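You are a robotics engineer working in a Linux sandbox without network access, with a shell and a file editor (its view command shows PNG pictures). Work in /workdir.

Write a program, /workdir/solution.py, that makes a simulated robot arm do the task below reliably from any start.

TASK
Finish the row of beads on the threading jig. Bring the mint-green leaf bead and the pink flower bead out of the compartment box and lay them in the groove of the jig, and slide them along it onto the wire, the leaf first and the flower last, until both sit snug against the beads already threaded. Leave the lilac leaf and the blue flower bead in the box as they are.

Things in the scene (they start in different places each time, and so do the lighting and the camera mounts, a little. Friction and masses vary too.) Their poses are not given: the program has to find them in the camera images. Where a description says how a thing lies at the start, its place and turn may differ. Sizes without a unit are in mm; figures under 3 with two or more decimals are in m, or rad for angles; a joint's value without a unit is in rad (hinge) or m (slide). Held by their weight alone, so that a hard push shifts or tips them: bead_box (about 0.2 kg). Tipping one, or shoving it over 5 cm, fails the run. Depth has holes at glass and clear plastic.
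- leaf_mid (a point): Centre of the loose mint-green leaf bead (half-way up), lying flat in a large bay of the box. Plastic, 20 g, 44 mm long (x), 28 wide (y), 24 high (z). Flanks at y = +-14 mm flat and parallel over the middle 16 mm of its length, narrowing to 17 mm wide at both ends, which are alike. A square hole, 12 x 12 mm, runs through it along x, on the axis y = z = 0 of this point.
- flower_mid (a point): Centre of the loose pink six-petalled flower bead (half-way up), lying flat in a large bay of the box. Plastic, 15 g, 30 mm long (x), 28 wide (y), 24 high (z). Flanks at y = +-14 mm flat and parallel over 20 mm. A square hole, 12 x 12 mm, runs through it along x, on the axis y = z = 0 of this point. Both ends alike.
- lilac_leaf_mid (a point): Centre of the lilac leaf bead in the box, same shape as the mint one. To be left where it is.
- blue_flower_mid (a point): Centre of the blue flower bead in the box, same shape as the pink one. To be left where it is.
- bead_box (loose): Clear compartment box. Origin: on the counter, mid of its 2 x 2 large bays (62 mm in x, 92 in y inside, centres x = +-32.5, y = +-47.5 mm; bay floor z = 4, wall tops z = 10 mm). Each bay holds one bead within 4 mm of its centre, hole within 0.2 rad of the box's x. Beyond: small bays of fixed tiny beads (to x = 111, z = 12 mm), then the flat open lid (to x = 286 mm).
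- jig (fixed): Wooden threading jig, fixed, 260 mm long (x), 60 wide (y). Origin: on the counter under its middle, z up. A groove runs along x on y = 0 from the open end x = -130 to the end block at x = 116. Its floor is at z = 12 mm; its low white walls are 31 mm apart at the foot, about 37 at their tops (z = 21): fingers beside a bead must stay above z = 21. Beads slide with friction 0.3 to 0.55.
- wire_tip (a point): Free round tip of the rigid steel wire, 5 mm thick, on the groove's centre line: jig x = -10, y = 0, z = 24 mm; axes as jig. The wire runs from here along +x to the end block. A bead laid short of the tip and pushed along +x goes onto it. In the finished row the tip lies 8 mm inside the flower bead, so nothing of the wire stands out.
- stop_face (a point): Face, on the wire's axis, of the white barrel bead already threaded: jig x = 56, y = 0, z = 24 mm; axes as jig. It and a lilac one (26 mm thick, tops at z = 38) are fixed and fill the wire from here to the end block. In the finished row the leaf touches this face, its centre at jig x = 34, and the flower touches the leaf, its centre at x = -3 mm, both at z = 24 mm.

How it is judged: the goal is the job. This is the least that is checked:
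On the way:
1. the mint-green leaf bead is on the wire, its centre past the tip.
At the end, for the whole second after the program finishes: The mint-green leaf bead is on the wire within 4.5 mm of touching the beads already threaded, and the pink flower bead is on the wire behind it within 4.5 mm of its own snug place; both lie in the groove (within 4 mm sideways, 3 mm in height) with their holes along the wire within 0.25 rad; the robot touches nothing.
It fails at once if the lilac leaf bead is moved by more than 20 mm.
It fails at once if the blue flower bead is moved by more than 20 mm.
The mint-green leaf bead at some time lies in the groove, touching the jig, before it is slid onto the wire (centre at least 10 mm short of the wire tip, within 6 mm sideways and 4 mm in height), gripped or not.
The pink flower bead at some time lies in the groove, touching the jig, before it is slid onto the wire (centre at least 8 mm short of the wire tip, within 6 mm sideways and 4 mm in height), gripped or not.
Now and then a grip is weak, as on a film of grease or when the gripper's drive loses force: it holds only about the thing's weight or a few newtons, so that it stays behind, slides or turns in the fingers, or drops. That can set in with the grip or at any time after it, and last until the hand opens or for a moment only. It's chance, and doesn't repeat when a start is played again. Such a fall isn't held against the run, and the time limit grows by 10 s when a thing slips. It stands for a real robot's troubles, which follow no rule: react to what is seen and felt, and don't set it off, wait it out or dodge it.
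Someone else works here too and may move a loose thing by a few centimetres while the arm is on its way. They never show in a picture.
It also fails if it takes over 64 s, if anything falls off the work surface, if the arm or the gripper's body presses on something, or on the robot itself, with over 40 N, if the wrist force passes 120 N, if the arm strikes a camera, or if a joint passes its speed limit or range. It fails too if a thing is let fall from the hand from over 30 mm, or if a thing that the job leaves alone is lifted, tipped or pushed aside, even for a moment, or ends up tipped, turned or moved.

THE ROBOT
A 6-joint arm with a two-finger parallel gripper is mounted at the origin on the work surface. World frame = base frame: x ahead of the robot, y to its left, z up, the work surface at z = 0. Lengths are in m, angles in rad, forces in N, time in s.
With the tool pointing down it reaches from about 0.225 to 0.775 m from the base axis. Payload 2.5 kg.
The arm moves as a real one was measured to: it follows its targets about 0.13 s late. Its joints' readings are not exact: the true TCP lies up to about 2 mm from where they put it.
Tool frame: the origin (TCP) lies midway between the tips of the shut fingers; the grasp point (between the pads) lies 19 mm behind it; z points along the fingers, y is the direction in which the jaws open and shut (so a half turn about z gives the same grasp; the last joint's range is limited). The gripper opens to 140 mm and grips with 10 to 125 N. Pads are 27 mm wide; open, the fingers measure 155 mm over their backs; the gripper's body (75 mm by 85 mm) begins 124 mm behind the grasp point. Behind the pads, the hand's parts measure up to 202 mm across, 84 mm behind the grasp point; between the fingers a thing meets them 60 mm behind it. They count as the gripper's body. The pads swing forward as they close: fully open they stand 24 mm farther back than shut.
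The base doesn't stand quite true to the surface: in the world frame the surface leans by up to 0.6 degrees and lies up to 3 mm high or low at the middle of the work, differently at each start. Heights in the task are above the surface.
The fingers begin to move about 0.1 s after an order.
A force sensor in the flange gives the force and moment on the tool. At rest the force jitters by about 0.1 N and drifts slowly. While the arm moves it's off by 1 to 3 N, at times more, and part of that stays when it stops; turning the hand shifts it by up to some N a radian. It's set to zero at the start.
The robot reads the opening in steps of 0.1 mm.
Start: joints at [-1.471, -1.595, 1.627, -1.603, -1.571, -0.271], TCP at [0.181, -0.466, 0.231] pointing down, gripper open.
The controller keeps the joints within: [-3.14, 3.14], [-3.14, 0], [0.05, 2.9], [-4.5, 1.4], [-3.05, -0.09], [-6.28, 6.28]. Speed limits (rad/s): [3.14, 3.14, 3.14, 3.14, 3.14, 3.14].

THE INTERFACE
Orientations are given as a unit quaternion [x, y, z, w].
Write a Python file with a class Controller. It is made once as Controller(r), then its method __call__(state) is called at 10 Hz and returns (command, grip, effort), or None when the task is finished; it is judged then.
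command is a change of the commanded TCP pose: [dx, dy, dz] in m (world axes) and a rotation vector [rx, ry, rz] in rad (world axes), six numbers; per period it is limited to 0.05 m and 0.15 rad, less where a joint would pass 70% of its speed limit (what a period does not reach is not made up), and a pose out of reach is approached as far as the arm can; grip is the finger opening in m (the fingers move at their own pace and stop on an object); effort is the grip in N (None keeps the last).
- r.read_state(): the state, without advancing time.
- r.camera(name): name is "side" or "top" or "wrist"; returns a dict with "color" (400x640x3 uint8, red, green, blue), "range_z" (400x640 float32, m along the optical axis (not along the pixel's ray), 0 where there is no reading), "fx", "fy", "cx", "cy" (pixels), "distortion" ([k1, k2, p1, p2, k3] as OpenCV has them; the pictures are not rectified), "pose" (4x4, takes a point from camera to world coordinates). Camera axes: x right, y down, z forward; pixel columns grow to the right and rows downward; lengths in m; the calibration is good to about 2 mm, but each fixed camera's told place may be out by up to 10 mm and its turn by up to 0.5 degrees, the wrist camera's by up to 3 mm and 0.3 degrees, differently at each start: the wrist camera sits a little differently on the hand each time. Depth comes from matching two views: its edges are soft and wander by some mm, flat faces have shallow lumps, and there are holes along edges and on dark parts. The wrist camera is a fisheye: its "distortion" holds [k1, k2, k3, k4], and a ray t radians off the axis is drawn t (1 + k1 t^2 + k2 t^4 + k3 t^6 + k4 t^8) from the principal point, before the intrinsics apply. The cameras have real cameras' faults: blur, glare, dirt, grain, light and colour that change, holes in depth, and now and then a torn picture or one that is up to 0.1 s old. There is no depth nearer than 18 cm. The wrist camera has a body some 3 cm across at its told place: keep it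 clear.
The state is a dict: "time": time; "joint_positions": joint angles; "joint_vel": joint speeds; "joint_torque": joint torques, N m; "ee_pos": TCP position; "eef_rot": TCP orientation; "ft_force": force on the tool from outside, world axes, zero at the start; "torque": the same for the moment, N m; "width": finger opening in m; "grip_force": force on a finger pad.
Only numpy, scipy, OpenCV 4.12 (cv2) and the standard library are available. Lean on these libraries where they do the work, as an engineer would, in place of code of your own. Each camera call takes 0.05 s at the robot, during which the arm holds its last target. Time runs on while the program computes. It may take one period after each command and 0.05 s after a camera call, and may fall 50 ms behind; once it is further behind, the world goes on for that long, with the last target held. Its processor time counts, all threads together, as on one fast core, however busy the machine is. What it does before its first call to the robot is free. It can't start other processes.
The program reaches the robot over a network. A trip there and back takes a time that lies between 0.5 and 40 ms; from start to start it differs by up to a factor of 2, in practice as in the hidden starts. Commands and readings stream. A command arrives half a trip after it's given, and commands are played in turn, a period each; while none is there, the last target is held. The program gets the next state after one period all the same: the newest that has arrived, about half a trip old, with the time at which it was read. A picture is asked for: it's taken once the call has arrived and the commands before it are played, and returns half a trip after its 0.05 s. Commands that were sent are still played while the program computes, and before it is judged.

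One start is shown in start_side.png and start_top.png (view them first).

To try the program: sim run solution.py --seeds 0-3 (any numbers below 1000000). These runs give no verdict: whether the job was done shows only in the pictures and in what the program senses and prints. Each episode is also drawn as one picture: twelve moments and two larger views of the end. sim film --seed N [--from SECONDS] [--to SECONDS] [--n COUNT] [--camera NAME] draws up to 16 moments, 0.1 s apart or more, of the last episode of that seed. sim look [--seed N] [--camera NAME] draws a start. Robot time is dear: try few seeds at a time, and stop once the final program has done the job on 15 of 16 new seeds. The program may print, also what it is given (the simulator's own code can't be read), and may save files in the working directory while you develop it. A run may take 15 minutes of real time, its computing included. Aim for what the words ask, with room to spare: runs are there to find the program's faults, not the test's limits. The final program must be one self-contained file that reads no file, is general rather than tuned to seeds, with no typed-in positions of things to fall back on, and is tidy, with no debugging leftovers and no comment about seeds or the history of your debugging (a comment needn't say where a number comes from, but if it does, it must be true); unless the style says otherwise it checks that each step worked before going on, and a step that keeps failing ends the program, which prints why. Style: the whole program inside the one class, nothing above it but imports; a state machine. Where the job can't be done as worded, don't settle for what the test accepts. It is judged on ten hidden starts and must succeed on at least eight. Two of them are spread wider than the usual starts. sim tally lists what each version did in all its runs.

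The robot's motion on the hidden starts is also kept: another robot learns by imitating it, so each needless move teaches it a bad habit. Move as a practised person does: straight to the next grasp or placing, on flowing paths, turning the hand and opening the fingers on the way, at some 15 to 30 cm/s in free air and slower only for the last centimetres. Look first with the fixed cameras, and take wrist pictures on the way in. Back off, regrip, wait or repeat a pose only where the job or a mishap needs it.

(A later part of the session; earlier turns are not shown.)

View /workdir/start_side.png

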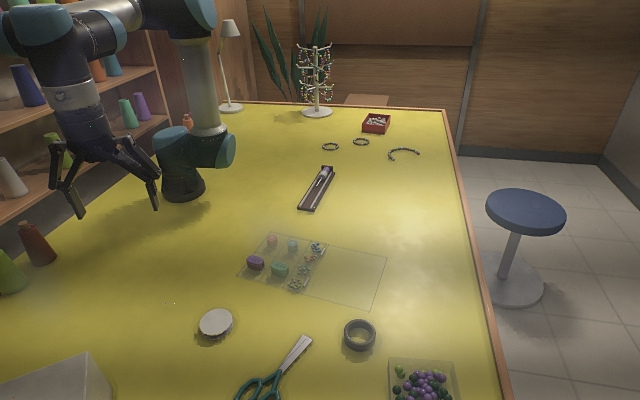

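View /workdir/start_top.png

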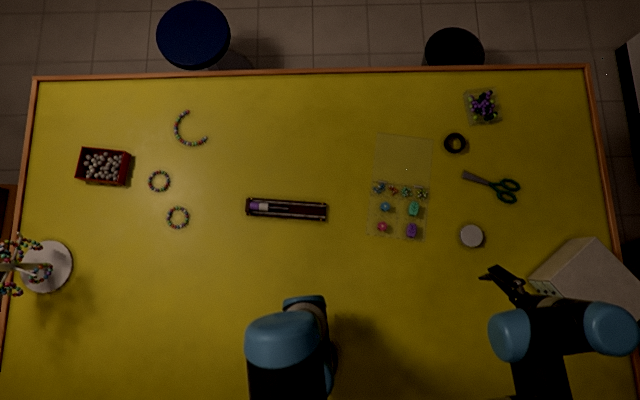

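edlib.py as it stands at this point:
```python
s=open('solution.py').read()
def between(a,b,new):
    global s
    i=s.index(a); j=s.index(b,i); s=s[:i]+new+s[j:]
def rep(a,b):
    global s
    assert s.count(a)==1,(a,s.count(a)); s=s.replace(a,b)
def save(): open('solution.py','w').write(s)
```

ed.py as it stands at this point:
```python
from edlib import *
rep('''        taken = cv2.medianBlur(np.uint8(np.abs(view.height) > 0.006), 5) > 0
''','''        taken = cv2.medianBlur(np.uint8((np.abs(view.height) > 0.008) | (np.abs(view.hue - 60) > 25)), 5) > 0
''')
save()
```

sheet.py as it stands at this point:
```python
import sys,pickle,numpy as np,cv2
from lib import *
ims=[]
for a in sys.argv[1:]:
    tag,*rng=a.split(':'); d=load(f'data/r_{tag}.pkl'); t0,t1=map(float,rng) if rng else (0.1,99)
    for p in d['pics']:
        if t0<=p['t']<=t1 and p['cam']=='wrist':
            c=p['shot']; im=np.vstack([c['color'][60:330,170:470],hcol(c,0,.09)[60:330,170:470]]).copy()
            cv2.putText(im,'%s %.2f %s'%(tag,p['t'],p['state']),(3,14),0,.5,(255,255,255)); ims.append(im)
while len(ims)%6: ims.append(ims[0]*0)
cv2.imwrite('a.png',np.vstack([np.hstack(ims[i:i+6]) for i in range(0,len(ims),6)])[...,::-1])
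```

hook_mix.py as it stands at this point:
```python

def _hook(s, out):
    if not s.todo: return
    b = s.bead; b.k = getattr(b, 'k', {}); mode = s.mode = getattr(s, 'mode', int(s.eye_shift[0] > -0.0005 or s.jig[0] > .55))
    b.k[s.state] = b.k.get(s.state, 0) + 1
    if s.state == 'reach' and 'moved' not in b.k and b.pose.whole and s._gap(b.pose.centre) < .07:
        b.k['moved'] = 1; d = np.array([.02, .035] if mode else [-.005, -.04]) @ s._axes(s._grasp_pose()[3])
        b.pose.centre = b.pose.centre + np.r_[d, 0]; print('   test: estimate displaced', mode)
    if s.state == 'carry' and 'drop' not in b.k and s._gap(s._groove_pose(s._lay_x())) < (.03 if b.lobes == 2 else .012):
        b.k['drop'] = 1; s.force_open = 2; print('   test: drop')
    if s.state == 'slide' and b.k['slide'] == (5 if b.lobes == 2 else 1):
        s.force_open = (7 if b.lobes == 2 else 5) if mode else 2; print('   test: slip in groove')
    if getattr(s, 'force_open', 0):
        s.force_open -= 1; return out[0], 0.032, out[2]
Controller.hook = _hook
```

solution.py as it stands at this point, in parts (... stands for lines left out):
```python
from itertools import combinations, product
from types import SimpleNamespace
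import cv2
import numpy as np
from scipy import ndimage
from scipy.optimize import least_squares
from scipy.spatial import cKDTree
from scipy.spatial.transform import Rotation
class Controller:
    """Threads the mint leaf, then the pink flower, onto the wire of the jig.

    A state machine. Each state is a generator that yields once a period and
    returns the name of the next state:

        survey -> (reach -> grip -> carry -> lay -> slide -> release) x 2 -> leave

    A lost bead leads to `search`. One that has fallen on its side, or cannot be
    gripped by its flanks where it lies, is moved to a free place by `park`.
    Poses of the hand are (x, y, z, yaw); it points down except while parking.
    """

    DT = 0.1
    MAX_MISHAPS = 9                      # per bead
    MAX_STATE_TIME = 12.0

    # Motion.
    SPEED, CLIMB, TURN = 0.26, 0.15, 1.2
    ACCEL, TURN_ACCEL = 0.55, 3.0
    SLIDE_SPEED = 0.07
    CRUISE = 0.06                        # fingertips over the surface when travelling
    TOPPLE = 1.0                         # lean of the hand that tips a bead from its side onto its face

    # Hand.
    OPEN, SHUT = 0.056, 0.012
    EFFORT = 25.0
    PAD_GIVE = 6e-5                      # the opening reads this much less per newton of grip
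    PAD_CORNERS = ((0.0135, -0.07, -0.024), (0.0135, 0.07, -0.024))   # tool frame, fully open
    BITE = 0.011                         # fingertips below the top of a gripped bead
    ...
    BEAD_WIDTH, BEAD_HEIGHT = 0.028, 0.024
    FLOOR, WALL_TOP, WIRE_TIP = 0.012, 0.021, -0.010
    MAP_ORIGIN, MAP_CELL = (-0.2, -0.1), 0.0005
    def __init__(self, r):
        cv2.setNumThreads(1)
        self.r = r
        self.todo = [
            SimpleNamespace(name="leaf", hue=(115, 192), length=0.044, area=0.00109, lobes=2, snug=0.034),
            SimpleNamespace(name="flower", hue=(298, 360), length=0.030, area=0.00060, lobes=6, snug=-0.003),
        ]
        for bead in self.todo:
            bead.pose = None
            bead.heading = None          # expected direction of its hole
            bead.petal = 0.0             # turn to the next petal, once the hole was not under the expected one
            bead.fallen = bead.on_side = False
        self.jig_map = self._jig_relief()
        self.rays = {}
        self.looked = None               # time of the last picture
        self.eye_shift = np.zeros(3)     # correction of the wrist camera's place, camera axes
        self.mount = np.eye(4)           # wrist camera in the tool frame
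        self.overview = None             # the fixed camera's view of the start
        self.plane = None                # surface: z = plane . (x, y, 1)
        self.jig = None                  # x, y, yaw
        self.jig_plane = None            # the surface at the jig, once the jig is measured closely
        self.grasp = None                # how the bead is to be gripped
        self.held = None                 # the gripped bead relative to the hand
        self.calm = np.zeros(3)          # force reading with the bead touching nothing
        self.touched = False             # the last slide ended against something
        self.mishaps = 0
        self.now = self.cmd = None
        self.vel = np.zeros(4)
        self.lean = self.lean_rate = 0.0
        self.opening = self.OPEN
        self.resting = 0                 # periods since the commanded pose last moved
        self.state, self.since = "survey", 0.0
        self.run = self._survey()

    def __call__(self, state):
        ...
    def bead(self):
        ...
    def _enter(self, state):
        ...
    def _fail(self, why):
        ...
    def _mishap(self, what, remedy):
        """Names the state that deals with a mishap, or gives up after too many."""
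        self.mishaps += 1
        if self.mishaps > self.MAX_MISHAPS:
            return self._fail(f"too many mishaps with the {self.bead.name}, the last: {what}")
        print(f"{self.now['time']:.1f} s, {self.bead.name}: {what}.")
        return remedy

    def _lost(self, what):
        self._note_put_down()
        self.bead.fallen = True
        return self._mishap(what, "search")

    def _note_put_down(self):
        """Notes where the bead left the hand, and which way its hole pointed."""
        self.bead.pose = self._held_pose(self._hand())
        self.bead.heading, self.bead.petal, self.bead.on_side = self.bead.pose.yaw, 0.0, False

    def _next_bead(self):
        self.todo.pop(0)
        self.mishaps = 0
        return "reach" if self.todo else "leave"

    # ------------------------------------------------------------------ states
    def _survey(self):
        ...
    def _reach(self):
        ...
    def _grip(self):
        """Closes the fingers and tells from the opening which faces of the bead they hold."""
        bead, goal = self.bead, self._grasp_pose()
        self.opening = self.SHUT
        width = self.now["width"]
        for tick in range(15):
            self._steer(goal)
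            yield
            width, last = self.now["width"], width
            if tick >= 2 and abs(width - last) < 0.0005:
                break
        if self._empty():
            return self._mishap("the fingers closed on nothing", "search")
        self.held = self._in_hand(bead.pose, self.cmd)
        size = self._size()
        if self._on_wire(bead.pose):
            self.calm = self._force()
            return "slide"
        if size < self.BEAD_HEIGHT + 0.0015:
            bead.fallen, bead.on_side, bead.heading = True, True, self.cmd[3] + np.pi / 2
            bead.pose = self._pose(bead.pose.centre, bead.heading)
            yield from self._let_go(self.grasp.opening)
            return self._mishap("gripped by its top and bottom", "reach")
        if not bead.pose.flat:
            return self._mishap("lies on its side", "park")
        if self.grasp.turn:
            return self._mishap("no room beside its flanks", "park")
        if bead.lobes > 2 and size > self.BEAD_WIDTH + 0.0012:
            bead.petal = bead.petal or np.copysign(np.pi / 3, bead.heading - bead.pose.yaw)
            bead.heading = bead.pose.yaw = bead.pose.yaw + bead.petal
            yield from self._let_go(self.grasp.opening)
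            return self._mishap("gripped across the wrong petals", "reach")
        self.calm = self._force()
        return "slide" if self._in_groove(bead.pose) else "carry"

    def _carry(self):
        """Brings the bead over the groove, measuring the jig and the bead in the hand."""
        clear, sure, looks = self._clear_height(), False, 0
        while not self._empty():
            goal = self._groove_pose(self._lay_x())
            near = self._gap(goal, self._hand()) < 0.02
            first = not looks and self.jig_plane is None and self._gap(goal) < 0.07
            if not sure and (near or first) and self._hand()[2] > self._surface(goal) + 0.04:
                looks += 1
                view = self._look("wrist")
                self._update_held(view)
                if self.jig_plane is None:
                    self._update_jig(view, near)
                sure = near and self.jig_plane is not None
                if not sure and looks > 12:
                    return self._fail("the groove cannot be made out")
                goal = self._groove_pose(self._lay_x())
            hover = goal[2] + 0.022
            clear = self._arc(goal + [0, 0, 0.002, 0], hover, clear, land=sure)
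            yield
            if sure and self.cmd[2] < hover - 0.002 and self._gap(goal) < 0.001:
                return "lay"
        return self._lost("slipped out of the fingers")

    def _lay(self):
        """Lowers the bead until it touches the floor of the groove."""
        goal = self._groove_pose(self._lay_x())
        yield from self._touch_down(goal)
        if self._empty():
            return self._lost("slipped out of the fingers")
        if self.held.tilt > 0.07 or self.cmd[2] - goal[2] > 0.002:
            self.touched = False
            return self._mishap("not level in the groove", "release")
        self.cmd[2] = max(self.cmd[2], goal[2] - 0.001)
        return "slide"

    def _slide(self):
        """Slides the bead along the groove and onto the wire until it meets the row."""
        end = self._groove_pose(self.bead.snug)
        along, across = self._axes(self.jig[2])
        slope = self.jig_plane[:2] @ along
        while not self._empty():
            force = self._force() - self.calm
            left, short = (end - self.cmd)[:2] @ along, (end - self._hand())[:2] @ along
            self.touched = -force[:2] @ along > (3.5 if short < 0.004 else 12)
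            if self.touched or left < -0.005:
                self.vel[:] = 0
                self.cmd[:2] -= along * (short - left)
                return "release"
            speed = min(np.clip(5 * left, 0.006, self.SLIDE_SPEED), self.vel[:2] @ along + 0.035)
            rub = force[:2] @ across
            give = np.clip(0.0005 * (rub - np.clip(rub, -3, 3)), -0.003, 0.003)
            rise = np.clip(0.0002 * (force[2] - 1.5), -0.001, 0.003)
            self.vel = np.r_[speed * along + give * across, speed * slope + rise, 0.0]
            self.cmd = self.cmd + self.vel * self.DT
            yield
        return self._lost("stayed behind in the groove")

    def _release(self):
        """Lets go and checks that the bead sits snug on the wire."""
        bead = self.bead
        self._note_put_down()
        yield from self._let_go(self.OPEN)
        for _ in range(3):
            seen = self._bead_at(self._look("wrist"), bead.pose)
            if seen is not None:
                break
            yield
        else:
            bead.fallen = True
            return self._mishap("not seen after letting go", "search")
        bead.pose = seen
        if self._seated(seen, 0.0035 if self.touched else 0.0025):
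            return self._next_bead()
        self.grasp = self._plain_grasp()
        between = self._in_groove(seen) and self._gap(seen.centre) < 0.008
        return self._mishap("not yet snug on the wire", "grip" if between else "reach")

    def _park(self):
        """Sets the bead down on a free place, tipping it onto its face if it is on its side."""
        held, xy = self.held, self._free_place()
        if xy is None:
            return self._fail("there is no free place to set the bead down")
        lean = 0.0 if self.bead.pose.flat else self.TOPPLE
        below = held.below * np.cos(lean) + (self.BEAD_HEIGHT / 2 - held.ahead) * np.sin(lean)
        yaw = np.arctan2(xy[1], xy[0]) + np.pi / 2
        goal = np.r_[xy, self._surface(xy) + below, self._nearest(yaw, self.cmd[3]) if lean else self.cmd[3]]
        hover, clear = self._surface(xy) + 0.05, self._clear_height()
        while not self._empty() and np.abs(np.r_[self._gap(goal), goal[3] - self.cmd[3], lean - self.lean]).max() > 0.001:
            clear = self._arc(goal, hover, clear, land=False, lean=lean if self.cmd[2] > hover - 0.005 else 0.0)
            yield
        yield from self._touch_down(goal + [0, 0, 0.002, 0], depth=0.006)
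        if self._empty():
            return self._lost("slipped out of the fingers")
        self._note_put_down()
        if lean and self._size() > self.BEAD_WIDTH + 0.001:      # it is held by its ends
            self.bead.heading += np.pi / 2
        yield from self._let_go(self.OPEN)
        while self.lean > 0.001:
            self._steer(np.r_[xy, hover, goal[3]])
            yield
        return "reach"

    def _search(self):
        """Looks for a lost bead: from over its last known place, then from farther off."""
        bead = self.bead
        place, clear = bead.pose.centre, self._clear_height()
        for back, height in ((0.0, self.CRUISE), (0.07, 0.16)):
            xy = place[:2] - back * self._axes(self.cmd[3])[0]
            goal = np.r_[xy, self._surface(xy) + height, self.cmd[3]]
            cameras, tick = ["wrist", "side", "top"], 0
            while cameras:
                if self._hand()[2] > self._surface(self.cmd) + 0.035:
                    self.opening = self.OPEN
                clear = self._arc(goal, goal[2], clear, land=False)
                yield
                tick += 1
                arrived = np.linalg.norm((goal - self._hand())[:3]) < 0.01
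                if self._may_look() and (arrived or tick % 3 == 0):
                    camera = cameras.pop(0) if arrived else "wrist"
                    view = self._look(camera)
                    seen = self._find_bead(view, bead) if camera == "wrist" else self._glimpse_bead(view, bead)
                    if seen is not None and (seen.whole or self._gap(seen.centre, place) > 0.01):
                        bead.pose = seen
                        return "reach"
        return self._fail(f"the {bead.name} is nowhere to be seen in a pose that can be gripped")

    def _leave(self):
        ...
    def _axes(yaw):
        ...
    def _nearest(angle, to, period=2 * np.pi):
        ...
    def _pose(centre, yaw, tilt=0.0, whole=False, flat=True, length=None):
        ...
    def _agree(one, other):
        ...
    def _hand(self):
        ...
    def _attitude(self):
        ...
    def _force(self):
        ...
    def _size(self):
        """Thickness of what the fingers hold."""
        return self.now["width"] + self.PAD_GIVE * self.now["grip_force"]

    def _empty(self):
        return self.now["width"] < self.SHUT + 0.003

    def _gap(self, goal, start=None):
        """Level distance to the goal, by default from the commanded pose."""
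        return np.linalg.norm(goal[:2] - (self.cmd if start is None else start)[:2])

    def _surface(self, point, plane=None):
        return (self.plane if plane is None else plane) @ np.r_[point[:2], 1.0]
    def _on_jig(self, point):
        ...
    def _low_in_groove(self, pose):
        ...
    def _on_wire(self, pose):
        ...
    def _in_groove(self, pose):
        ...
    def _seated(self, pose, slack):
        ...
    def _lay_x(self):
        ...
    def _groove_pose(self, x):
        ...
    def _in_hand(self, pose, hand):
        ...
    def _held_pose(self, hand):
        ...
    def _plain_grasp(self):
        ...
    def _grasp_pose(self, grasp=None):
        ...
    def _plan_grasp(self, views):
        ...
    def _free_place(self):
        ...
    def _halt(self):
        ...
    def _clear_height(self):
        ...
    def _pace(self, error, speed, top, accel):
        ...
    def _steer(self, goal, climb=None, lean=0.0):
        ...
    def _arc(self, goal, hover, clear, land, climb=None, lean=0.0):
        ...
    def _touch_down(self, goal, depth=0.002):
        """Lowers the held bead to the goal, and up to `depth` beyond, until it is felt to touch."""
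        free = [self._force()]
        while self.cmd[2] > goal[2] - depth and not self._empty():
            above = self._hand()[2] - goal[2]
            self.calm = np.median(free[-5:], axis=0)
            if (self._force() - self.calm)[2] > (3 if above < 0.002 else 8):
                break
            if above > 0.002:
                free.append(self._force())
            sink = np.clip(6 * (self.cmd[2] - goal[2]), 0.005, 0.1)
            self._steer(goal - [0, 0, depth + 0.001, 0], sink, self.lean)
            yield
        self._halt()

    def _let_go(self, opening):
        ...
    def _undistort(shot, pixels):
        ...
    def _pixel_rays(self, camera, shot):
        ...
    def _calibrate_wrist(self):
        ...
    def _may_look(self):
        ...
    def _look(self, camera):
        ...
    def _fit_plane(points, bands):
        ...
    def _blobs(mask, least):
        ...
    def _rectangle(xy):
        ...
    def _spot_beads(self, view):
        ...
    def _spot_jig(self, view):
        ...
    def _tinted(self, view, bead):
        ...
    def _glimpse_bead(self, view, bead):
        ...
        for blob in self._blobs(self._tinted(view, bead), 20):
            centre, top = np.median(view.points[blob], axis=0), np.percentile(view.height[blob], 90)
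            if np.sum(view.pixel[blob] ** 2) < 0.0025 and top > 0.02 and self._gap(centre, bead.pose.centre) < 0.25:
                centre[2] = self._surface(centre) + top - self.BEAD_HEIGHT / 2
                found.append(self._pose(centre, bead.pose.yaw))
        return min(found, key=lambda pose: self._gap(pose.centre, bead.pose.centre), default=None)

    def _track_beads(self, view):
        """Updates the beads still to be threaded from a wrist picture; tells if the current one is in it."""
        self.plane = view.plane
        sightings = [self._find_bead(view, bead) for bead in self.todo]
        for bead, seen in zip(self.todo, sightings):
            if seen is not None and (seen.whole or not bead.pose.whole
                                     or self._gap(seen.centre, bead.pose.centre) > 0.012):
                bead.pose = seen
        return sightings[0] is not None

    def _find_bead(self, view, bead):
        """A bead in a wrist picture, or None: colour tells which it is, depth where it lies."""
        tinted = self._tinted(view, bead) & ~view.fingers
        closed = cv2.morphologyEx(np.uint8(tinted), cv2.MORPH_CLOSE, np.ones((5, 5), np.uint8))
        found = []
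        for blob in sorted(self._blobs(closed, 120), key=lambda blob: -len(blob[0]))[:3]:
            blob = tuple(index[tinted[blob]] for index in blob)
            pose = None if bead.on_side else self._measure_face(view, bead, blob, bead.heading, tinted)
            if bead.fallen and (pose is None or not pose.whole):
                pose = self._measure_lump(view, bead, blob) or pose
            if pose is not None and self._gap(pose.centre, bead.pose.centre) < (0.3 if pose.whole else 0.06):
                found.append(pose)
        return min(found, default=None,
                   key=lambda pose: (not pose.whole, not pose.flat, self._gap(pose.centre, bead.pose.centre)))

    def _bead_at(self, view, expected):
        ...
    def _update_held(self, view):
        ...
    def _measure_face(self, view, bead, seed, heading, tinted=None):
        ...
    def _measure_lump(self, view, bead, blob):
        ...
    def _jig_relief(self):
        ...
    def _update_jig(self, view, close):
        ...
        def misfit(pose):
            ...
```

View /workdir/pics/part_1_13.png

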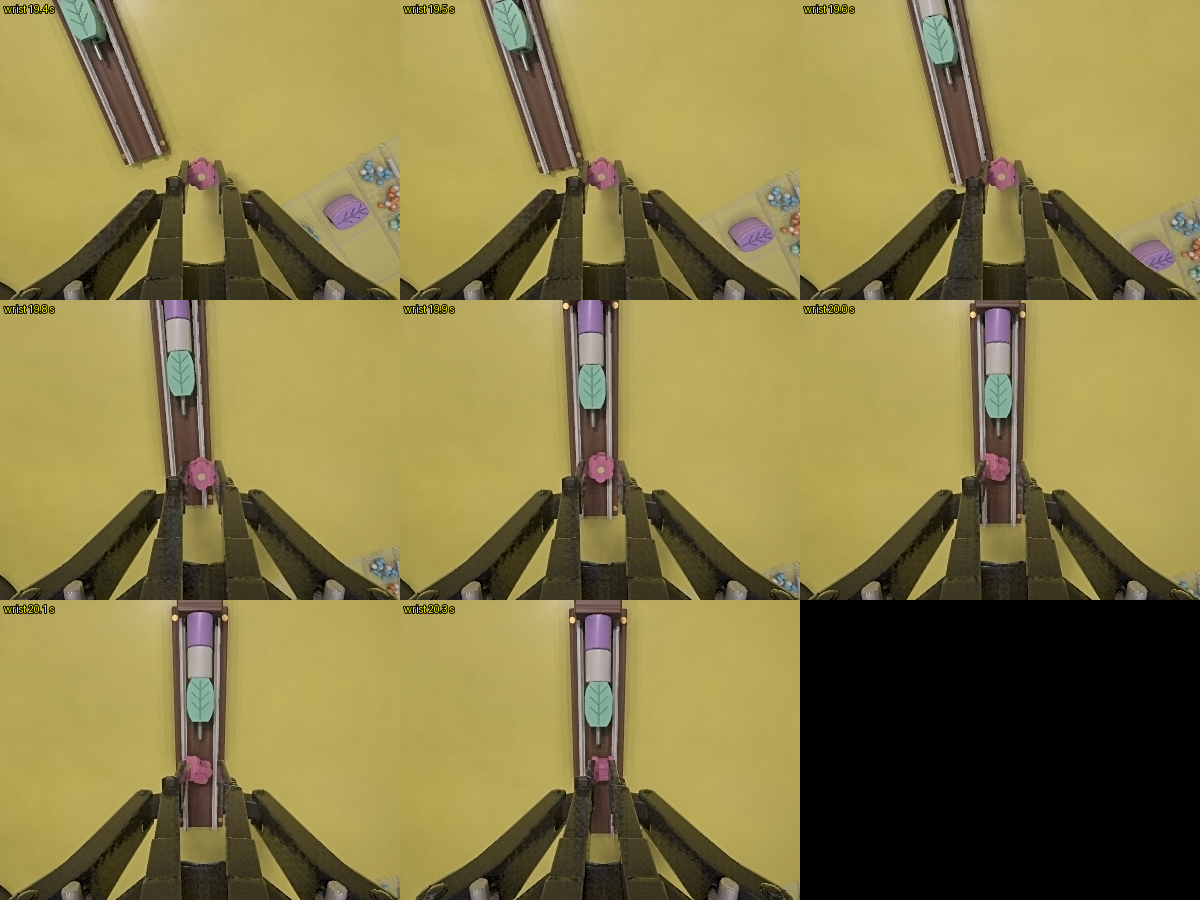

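```bash
cd /workdir; cat > ed.py <<'E'
from edlib import *
rep('''    A lost bead leads to `search`. One that has fallen on its side, or cannot be
    gripped by its flanks where it lies, is moved to a free place by `park`.
''','''    A slip leads to `recoil` and `search`. A bead that has fallen on its side, or cannot
    be gripped by its flanks where it lies, is moved to a free place by `park`.
''')
rep('''    SLIDE_SPEED = 0.07
''','''    SLIDE_SPEED, LAY_SPEED = 0.07, 0.045
''')
rep('''        self.held = self._in_hand(bead.pose, self.cmd)
        size = self._size()
''','''        self.held, self.gripped = self._in_hand(bead.pose, self.cmd), self._size()
''')
rep('if size < self.BEAD_HEIGHT','if self.gripped < self.BEAD_HEIGHT')
rep('and size > self.BEAD_WIDTH + 0.0012','and self.gripped > self.BEAD_WIDTH + 0.0012')
rep('if lean and self._size() > self','if lean and self.gripped > self')
rep('''        self.calm = np.zeros(3)  ''','''        self.gripped = None              # its thickness between the fingers
        self.calm = np.zeros(3)  ''')
rep('''    def _gap(self, goal''','''    def _slipping(self):
        return self._empty() or self.now["grip_force"] < 0.5 and abs(self._size() - self.gripped) > 0.0012

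    def _gap(self, goal''')
rep('''        while not self._empty():
            goal = self._groove_pose(self._lay_x())''','''        while not self._slipping():
            goal = self._groove_pose(self._lay_x())''')
rep('self._gap(goal) < 0.07\n','self._gap(goal) < 0.10\n')
rep('''            clear = self._arc(goal + [0, 0, 0.002, 0], hover, clear, land=sure)
            yield
            if sure and self.cmd[2] < hover - 0.002 and self._gap(goal) < 0.001:
                return "lay"
        return self._lost("slipped out of the fingers")
''','''            clear = self._arc(goal + [0, 0, 0.002, 0], hover, clear, land=sure,
                              climb=self.LAY_SPEED if sure and self.cmd[2] < hover + 0.005 else None)
            yield
            if sure and self.cmd[2] < hover - 0.002 and self._gap(goal) < 0.001:
                return "lay"
        return "recoil"
''')
rep('''        yield from self._touch_down(goal)
        if self._empty():
            return self._lost("slipped out of the fingers")
''','''        yield from self._touch_down(goal)
        if self._slipping():
            return "recoil"
''')
rep('''depth=0.006)
        if self._empty():
            return self._lost("slipped out of the fingers")
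''','''depth=0.006)
        if self._slipping():
            return "recoil"
''')
rep('''        while not self._empty() and np.abs(np.r_[self._gap(goal), goal[3] - self.cmd[3], lean - self.lean]).max() > 0.001:
''','''        while max(self._gap(goal), abs(goal[3] - self.cmd[3]), abs(lean - self.lean)) > 0.001:
            if self._slipping():
                return "recoil"
''')
rep('while self.cmd[2] > goal[2] - depth and not self._empty():','while self.cmd[2] > goal[2] - depth and not self._slipping():')
rep('0.005, 0.1)','0.005, self.LAY_SPEED)')
rep('''    def _search(self):''','''    def _recoil(self):
        """Stops, and rises off what may have fallen under the fingers; tells if the bead is gone."""
        hand = self._hand()
        goal = np.r_[hand[:2], max(hand[2], self._surface(hand) + self.CRUISE), self.cmd[3]]
        if self.cmd[2] < goal[2]:
            self.cmd[2], self.vel[2] = max(self.cmd[2], hand[2]), 0.0
        for _ in range(4):
            if self._empty():
                return self._lost("slipped out of the fingers", hand)
            self._steer(goal, lean=self.lean)
            yield
        self.gripped = self._size()
        return self._mishap("shifted in the fingers", "carry" if self.bead.pose.flat and not self.grasp.turn else "park")

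    def _search(self):''')
between('    def _lost(self','    def _next_bead','''    def _lost(self, what, hand):
        self._note_put_down(hand)
        self.bead.fallen = True
        return self._mishap(what, "search")

    def _note_put_down(self, hand):
        """Notes where the bead left the hand, and which way its hole pointed."""
        self.bead.pose = self._held_pose(hand)
        self.bead.heading, self.bead.petal, self.bead.on_side = self.bead.pose.yaw, 0.0, False

''')
import edlib
edlib.s=edlib.s.replace('self._note_put_down()','self._note_put_down(self._hand())')
rep('self._lost("stayed behind in the groove")','self._lost("stayed behind in the groove", self._hand())')
between('    def _track_beads(self','    def _find_bead(self','''    def _track_beads(self, view):
        """Updates the beads still to be threaded from a wrist picture; tells if the current one is in it."""
        self.plane, sightings, last = view.plane, [], self.bead.pose
        for bead in self.todo:
            if sightings and bead.pose.whole and self._agree(last, self.bead.pose):
                break
            seen = self._find_bead(view, bead)
            sightings.append(seen)
            if seen is None:
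                continue
            if seen.whole:
                bead.pose = seen
            elif not bead.pose.whole or self._gap(seen.centre, bead.pose.centre) > 0.012:
                bead.pose = self._pose(seen.centre, bead.pose.yaw)
        return sightings[0] is not None

''')
save()
E
python3 ed.py; sed -i "s/s.force_open = 2; print('   test: drop')/s.force_open = 1; print('   test: drop')/; s/if s.state == 'reach' and 'moved'/if 0 and 'moved'/; s/if s.state == 'slide' and/if b.lobes == 6 and s.state == 'slide' and/; s/(.03 if b.lobes == 2 else .012)/(.012 if b.lobes == 2 else .002)/" hook_mix.py; cat solution.py devtail.py hook_mix.py > dev.py; sim run dev.py --seeds 13-15
```

```text
seed 13: ran (33.53 s)
  peaks (forces smoothed over 0.04 s; joint_speed as a share of its limit): {'wrist_N': 12.69, 'joint_speed': 0.38}
  printed:
       test: drop
    5.5 s, leaf: slipped out of the fingers.
       plan {'turn': 0.0, 'shift': 0.0, 'lift': 0.0, 'opening': 0.04}
       test: drop
    16.5 s, flower: slipped out of the fingers.
       plan {'turn': 0.0, 'shift': 0.0, 'lift': 0.0, 'opening': 0.04}
    18.5 s, flower: gripped across the wrong petals.
       plan {'turn': 0.0, 'shift': -0.004, 'lift': 0.0, 'opening': 0.04}
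    21.1 s, flower: gripped across the wrong petals.
       plan {'turn': 0.0, 'shift': 0.004, 'lift': 0.0, 'opening': 0.04}
    24.5 s, flower: gripped across the wrong petals.
       plan {'turn': 0.0, 'shift': 0.0, 'lift': 0.0, 'opening': 0.04}
       test: slip in groove
    28.8 s, flower: not yet snug on the wire.
       plan {'turn': 0.0, 'shift': 0.0, 'lift': 0.0, 'opening': 0.04}
    Both beads are on the wire.
    tag 61183 eye [-3.3  0.2  2.7]  reach@0.0 grip@2.7 carry@3.1 recoil@5.3 search@5.5 reach@5.8 grip@6.9 carry@7.2 lay@7.8 slide@8.6 release@10.4 reach@10.6 grip@13.7 carry@14.1 lay@16.2 recoil@16.3 search@16.5 reach@16.8 grip@18.0 reach@18.5 grip@20.6 reach@21.1 grip@24.0 reach@24.5 grip@26.5 slide@26.8 release@28.6 reach@28.8 grip@30.3 slide@30.6 release@31.2 leave@31.4 done@32.1
seed 14: ran (46.68 s)
  peaks (forces smoothed over 0.04 s; joint_speed as a share of its limit): {'wrist_N': 12.27, 'joint_speed': 0.45}
  printed:
       test: drop
    5.3 s, leaf: slipped out of the fingers.
       plan {'turn': 0.0, 'shift': 0.0, 'lift': 0.0, 'opening': 0.062}
    8.6 s, leaf: lies on its side.
       plan {'turn': 0.0, 'shift': 0.0, 'lift': 0.0, 'opening': 0.04}
    16.3 s, leaf: gripped by its top and bottom.
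       plan {'turn': 0.0, 'shift': 0.0, 'lift': 0.0, 'opening': 0.059}
    19.3 s, leaf: lies on its side.
       plan {'turn': 0.0, 'shift': 0.0, 'lift': 0.0, 'opening': 0.04}
       test: drop
    38.2 s, flower: slipped out of the fingers.
       plan {'turn': 0.0, 'shift': 0.0, 'lift': 0.0, 'opening': 0.04}
       test: slip in groove
    40.8 s, flower: stayed behind in the groove.
       plan {'turn': 0.0, 'shift': 0.0, 'lift': 0.0, 'opening': 0.04}
    Both beads are on the wire.
    tag 54441 eye [-2.1 -1.   1.5]  reach@0.0 grip@2.2 carry@2.6 recoil@5.1 search@5.3 reach@5.6 grip@8.2 park@8.6 reach@13.3 grip@15.7 reach@16.3 grip@18.9 park@19.3 reach@24.7 grip@27.2 carry@27.5 lay@29.5 slide@30.3 release@32.2 reach@32.4 grip@35.3 carry@35.7 lay@37.9 recoil@38.0 search@38.2 reach@38.5 grip@39.7 slide@40.0 search@40.8 reach@41.4 grip@42.7 slide@43.0 release@44.3 leave@44.5 done@45.2
seed 15: ran (22.75 s)
  peaks (forces smoothed over 0.04 s; joint_speed as a share of its limit): {'wrist_N': 8.15, 'joint_speed': 0.37}
  printed:
       test: drop
    5.5 s, leaf: slipped out of the fingers.
       plan {'turn': 0.0, 'shift': 0.0, 'lift': 0.0, 'opening': 0.04}
       test: drop
    14.4 s, flower: slipped out of the fingers.
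       plan {'turn': 0.0, 'shift': 0.0, 'lift': 0.0, 'opening': 0.04}
       test: slip in groove
    17.0 s, flower: stayed behind in the groove.
       plan {'turn': 0.0, 'shift': 0.0, 'lift': 0.0, 'opening': 0.04}
    Both beads are on the wire.
    tag 53513 eye [1.3 0.  3. ]  reach@0.0 grip@3.3 carry@3.7 recoil@5.3 search@5.5 reach@5.8 grip@7.0 slide@7.3 release@9.8 reach@10.0 grip@12.1 carry@12.5 lay@14.2 recoil@14.2 search@14.4 reach@14.7 grip@15.9 slide@16.2 search@17.0 reach@17.6 grip@18.9 slide@19.2 release@20.4 leave@20.6 done@21.3
seed 13 drawn, picture: /workdir/pics/film_33_13.png
seed 14 drawn, picture: /workdir/pics/film_33_14.png
seed 15 drawn, picture: /workdir/pics/film_33_15.png
3 run
```

```bash
cd /workdir; python3 an.py 61183 | sed -n '14,40p' | cut -c1-130; python3 an.py 61183 16.2 31.4 | grep -E "grip|release" | grep cmd | cut -c1-130; python3 an.py 54441 | sed -n '6,24p'| cut -c1-130; python3 sheet.py 61183:16.5:29.5 54441:5.3:18
```

View /workdir/a.png

```text
   17.02 wrist reach flower [-40.6  -0.2  23.9] W yaw 1.15 tilt 0.02 L 29.9 W 0.0 rel [ -0.7   0.6 -32.6] h 23.9
   19.09 wrist reach flower [-40.3   0.0  23.9] W yaw 2.33 tilt 0.01 L 29.8 W 0.0 rel [  0.4   0.2 -25.9] h 23.9
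   21.68 wrist reach flower [-40.0  -0.2  23.8] W yaw 3.33 tilt 0.02 L 29.4 W 0.0 rel [  0.2  -0.3 -26.1] h 23.8
   25.06 wrist reach flower [-38.9  -1.8  23.9] W yaw 4.43 tilt 0.02 L 28.5 W 0.0 rel [  2.2  -0.4 -25.9] h 23.9
   28.83 wrist release AT [-8.0  0.1 23.8] W yaw 1.27 tilt 0.01 L 29.9 W 0.0 rel [-9.6  0.1  0.1] h 23.9
   29.31 wrist reach flower [-8.2 -0.0 23.7] W yaw 1.27 tilt 0.00 L 29.2 W 0.0 rel [ -4.0   0.2 -24.2] h 23.9
   31.39 wrist release AT [-3.9 -0.1 23.8] W yaw 1.26 tilt 0.01 L 29.3 W 0.0 rel [-1.0 -0.0 -0.8] h 23.9
17.99 grip    cmd [-40.6   0.0  24.9] 1.27 ee [-40.6   0.1  25.9] F [-0.5 -4.1 -0.1] w 39.9 g 0 cpu 1
18.09 grip    cmd [-40.6   0.0  24.9] 1.27 ee [-40.6   0.1  25.1] F [-0.4 -3.8  0.8] w 39.9 g 0 cpu 0
18.19 grip    cmd [-40.6   0.0  24.9] 1.27 ee [-40.6  -0.2  25.1] F [-0.8 -3.1  5.5] w 28.2 g 24 cpu 0
18.29 grip    cmd [-40.6   0.0  24.9] 1.27 ee [-40.6  -0.2  25.1] F [-0.6 -3.4  4.4] w 28.2 g 24 cpu 0
18.39 grip    cmd [-40.6   0.0  24.9] 1.27 ee [-40.6  -0.1  25.0] F [-0.8 -3.7  3.3] w 26.1 g 32 cpu 0
20.57 grip    cmd [-42.2  -3.5  24.9] 2.33 ee [-42.3  -3.4  26.0] F [ 1.8 -5.0 -0.4] w 39.9 g 0 cpu 0
20.68 grip    cmd [-42.2  -3.5  24.9] 2.33 ee [-42.3  -3.4  25.1] F [ 1.4 -4.4 -0.2] w 39.9 g 0 cpu 0
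20.77 grip    cmd [-42.2  -3.5  24.9] 2.33 ee [-42.2  -3.7  25.1] F [ 1.1 -3.3  4.3] w 29.2 g 24 cpu 0
20.88 grip    cmd [-42.2  -3.5  24.9] 2.33 ee [-42.2  -3.7  25.1] F [ 1.1 -3.8  3.9] w 29.2 g 24 cpu 1
20.98 grip    cmd [-42.2  -3.5  24.9] 2.33 ee [-42.2  -3.7  25.1] F [ 1.2 -4.1  3.8] w 29.2 g 24 cpu 0
23.96 grip    cmd [-41.9   3.3  24.9] 0.19 ee [-41.9   3.4  25.9] F [-1.5 -1.7 -0.2] w 39.9 g 0 cpu 0
24.06 grip    cmd [-41.9   3.3  24.9] 0.19 ee [-41.9   3.4  25.0] F [-1.5 -2.3 -0.4] w 39.9 g 0 cpu 0
24.16 grip    cmd [-41.9   3.3  24.9] 0.19 ee [-41.8   3.1  25.1] F [-1.7 -0.6  3.8] w 29.4 g 24 cpu 0
24.26 grip    cmd [-41.9   3.3  24.9] 0.19 ee [-41.8   3.1  25.1] F [-1.9 -1.2  3.3] w 29.4 g 24 cpu 0
24.36 grip    cmd [-41.9   3.3  24.9] 0.19 ee [-41.8   3.1  25.1] F [-1.7 -1.3  3.4] w 29.4 g 24 cpu 1
26.53 grip    cmd [-38.9  -0.0  24.9] 1.27 ee [-39.0   0.1  26.0] F [-0.0 -4.6  0.3] w 39.9 g 0 cpu 1
26.63 grip    cmd [-38.9  -0.0  24.9] 1.27 ee [-39.0   0.1  25.1] F [-0.6 -4.1  0.3] w 39.9 g 0 cpu 0
26.73 grip    cmd [-38.9  -0.0  24.9] 1.27 ee [-38.9  -0.1  25.1] F [-0.2 -7.4  4.4] w 26.5 g 24 cpu 0
28.63 release cmd [ 1.4 -0.0 23.7] 1.27 ee [ 1.4 -0.1 23.9] F [-1.0 -4.0  1.4] w 27.6 g 8 cpu 1
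28.73 release cmd [ 1.4 -0.0 23.7] 1.27 ee [ 1.9 -0.1 23.8] F [-1.5 -4.2  1.1] w 27.6 g 8 cpu 0
30.29 grip    cmd [-8.2  0.0 24.7] 1.27 ee [-8.2  0.1 25.8] F [-0.6 -4.1 -0.3] w 39.9 g 0 cpu 0
30.39 grip    cmd [-8.2  0.0 24.7] 1.27 ee [-8.2  0.1 24.9] F [-0.3 -4.4  0.2] w 39.9 g 0 cpu 0
30.49 grip    cmd [-8.2  0.0 24.7] 1.27 ee [-8.2 -0.1 24.9] F [ 0.9 -7.5  3.7] w 26.5 g 24 cpu 0
31.19 release cmd [-3.0 -0.0 24.6] 1.27 ee [-3.0 -0.3 24.9] F [-6.5 -3.4  8.7] w 26.5 g 25 cpu 0
31.29 release cmd [-3.0 -0.0 24.6] 1.27 ee [-3.0 -0.4 24.9] F [-8.9 -2.7  9.9] w 26.5 g 25 cpu 0
   5.59 wrist search leaf [-52.2  -2.8  29.4] part yaw 1.66 tilt 0.31 L 42.2 W 0.0 rel [  3.6 -12.1 -30.6] h 29.4
   5.78 wrist reach leaf [-52.6  -2.7  29.4] part yaw 1.66 tilt 0.32 L 42.1 W 0.0 rel [  3.1 -11.0 -30.0] h 29.5
   5.78 wrist reach flower None
   5.96 wrist reach leaf [-55.8  -2.6  32.3] LUMP yaw 3.13 tilt 0.00 L 47.9 W 0.0 rel [ -1.8  -5.0 -24.1] h 32.3
   5.96 wrist reach flower None
   6.14 wrist reach leaf [-56.0  -2.6  32.5] LUMP yaw 3.11 tilt 0.00 L 47.6 W 0.0 rel [ -2.9  -0.6 -24.0] h 32.5
   13.32 wrist reach leaf [-183.0   16.7   15.3] W yaw 3.13 tilt 0.01 L 40.2 W 0.0 rel [ 14.2  -0.5 -34.6] h 15.2
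   13.32 wrist reach flower None
   13.50 wrist reach leaf [-183.1   16.5   15.2] W yaw 3.15 tilt 0.00 L 40.5 W 0.0 rel [ 13.9  -0.7 -34.2] h 15.2
   16.88 wrist reach leaf [-183.7   15.1   14.6] LUMP yaw 4.72 tilt 0.00 L 46.5 W 0.0 rel [ -1.5   0.2 -28.2] h 14.5
   16.88 wrist reach flower None
   17.07 wrist reach leaf [-183.7   15.9   14.7] LUMP yaw 4.72 tilt 0.00 L 44.9 W 0.0 rel [ -0.6   0.4 -27.5] h 14.6
   24.74 wrist reach leaf [-204.8   19.3   11.9] W yaw 3.14 tilt 0.01 L 42.3 W 0.0 rel [ -7.8  -0.6 -38.1] h 11.8
   24.74 wrist reach flower None
   24.93 wrist reach leaf [-204.7   19.3   11.9] W yaw 3.15 tilt 0.01 L 42.6 W 0.0 rel [ -7.0  -0.3 -37.4] h 11.9
   28.31 wrist carry AT [-156.2   15.4   58.5] part yaw 2.81 tilt 0.01 L 43.7 W 0.0 rel [ 2.2  0.1 -1.0] h 58.5
   28.31 JIG [0.5 0.3] -0.001 False
   29.19 wrist carry AT [-55.4   2.0  50.0] part yaw 1.87 tilt 0.01 L 44.4 W 0.0 rel [ 2.0  0.2 -1.1] h 50.0
   29.19 JIG [0.0 0.0] 0.000 True
```

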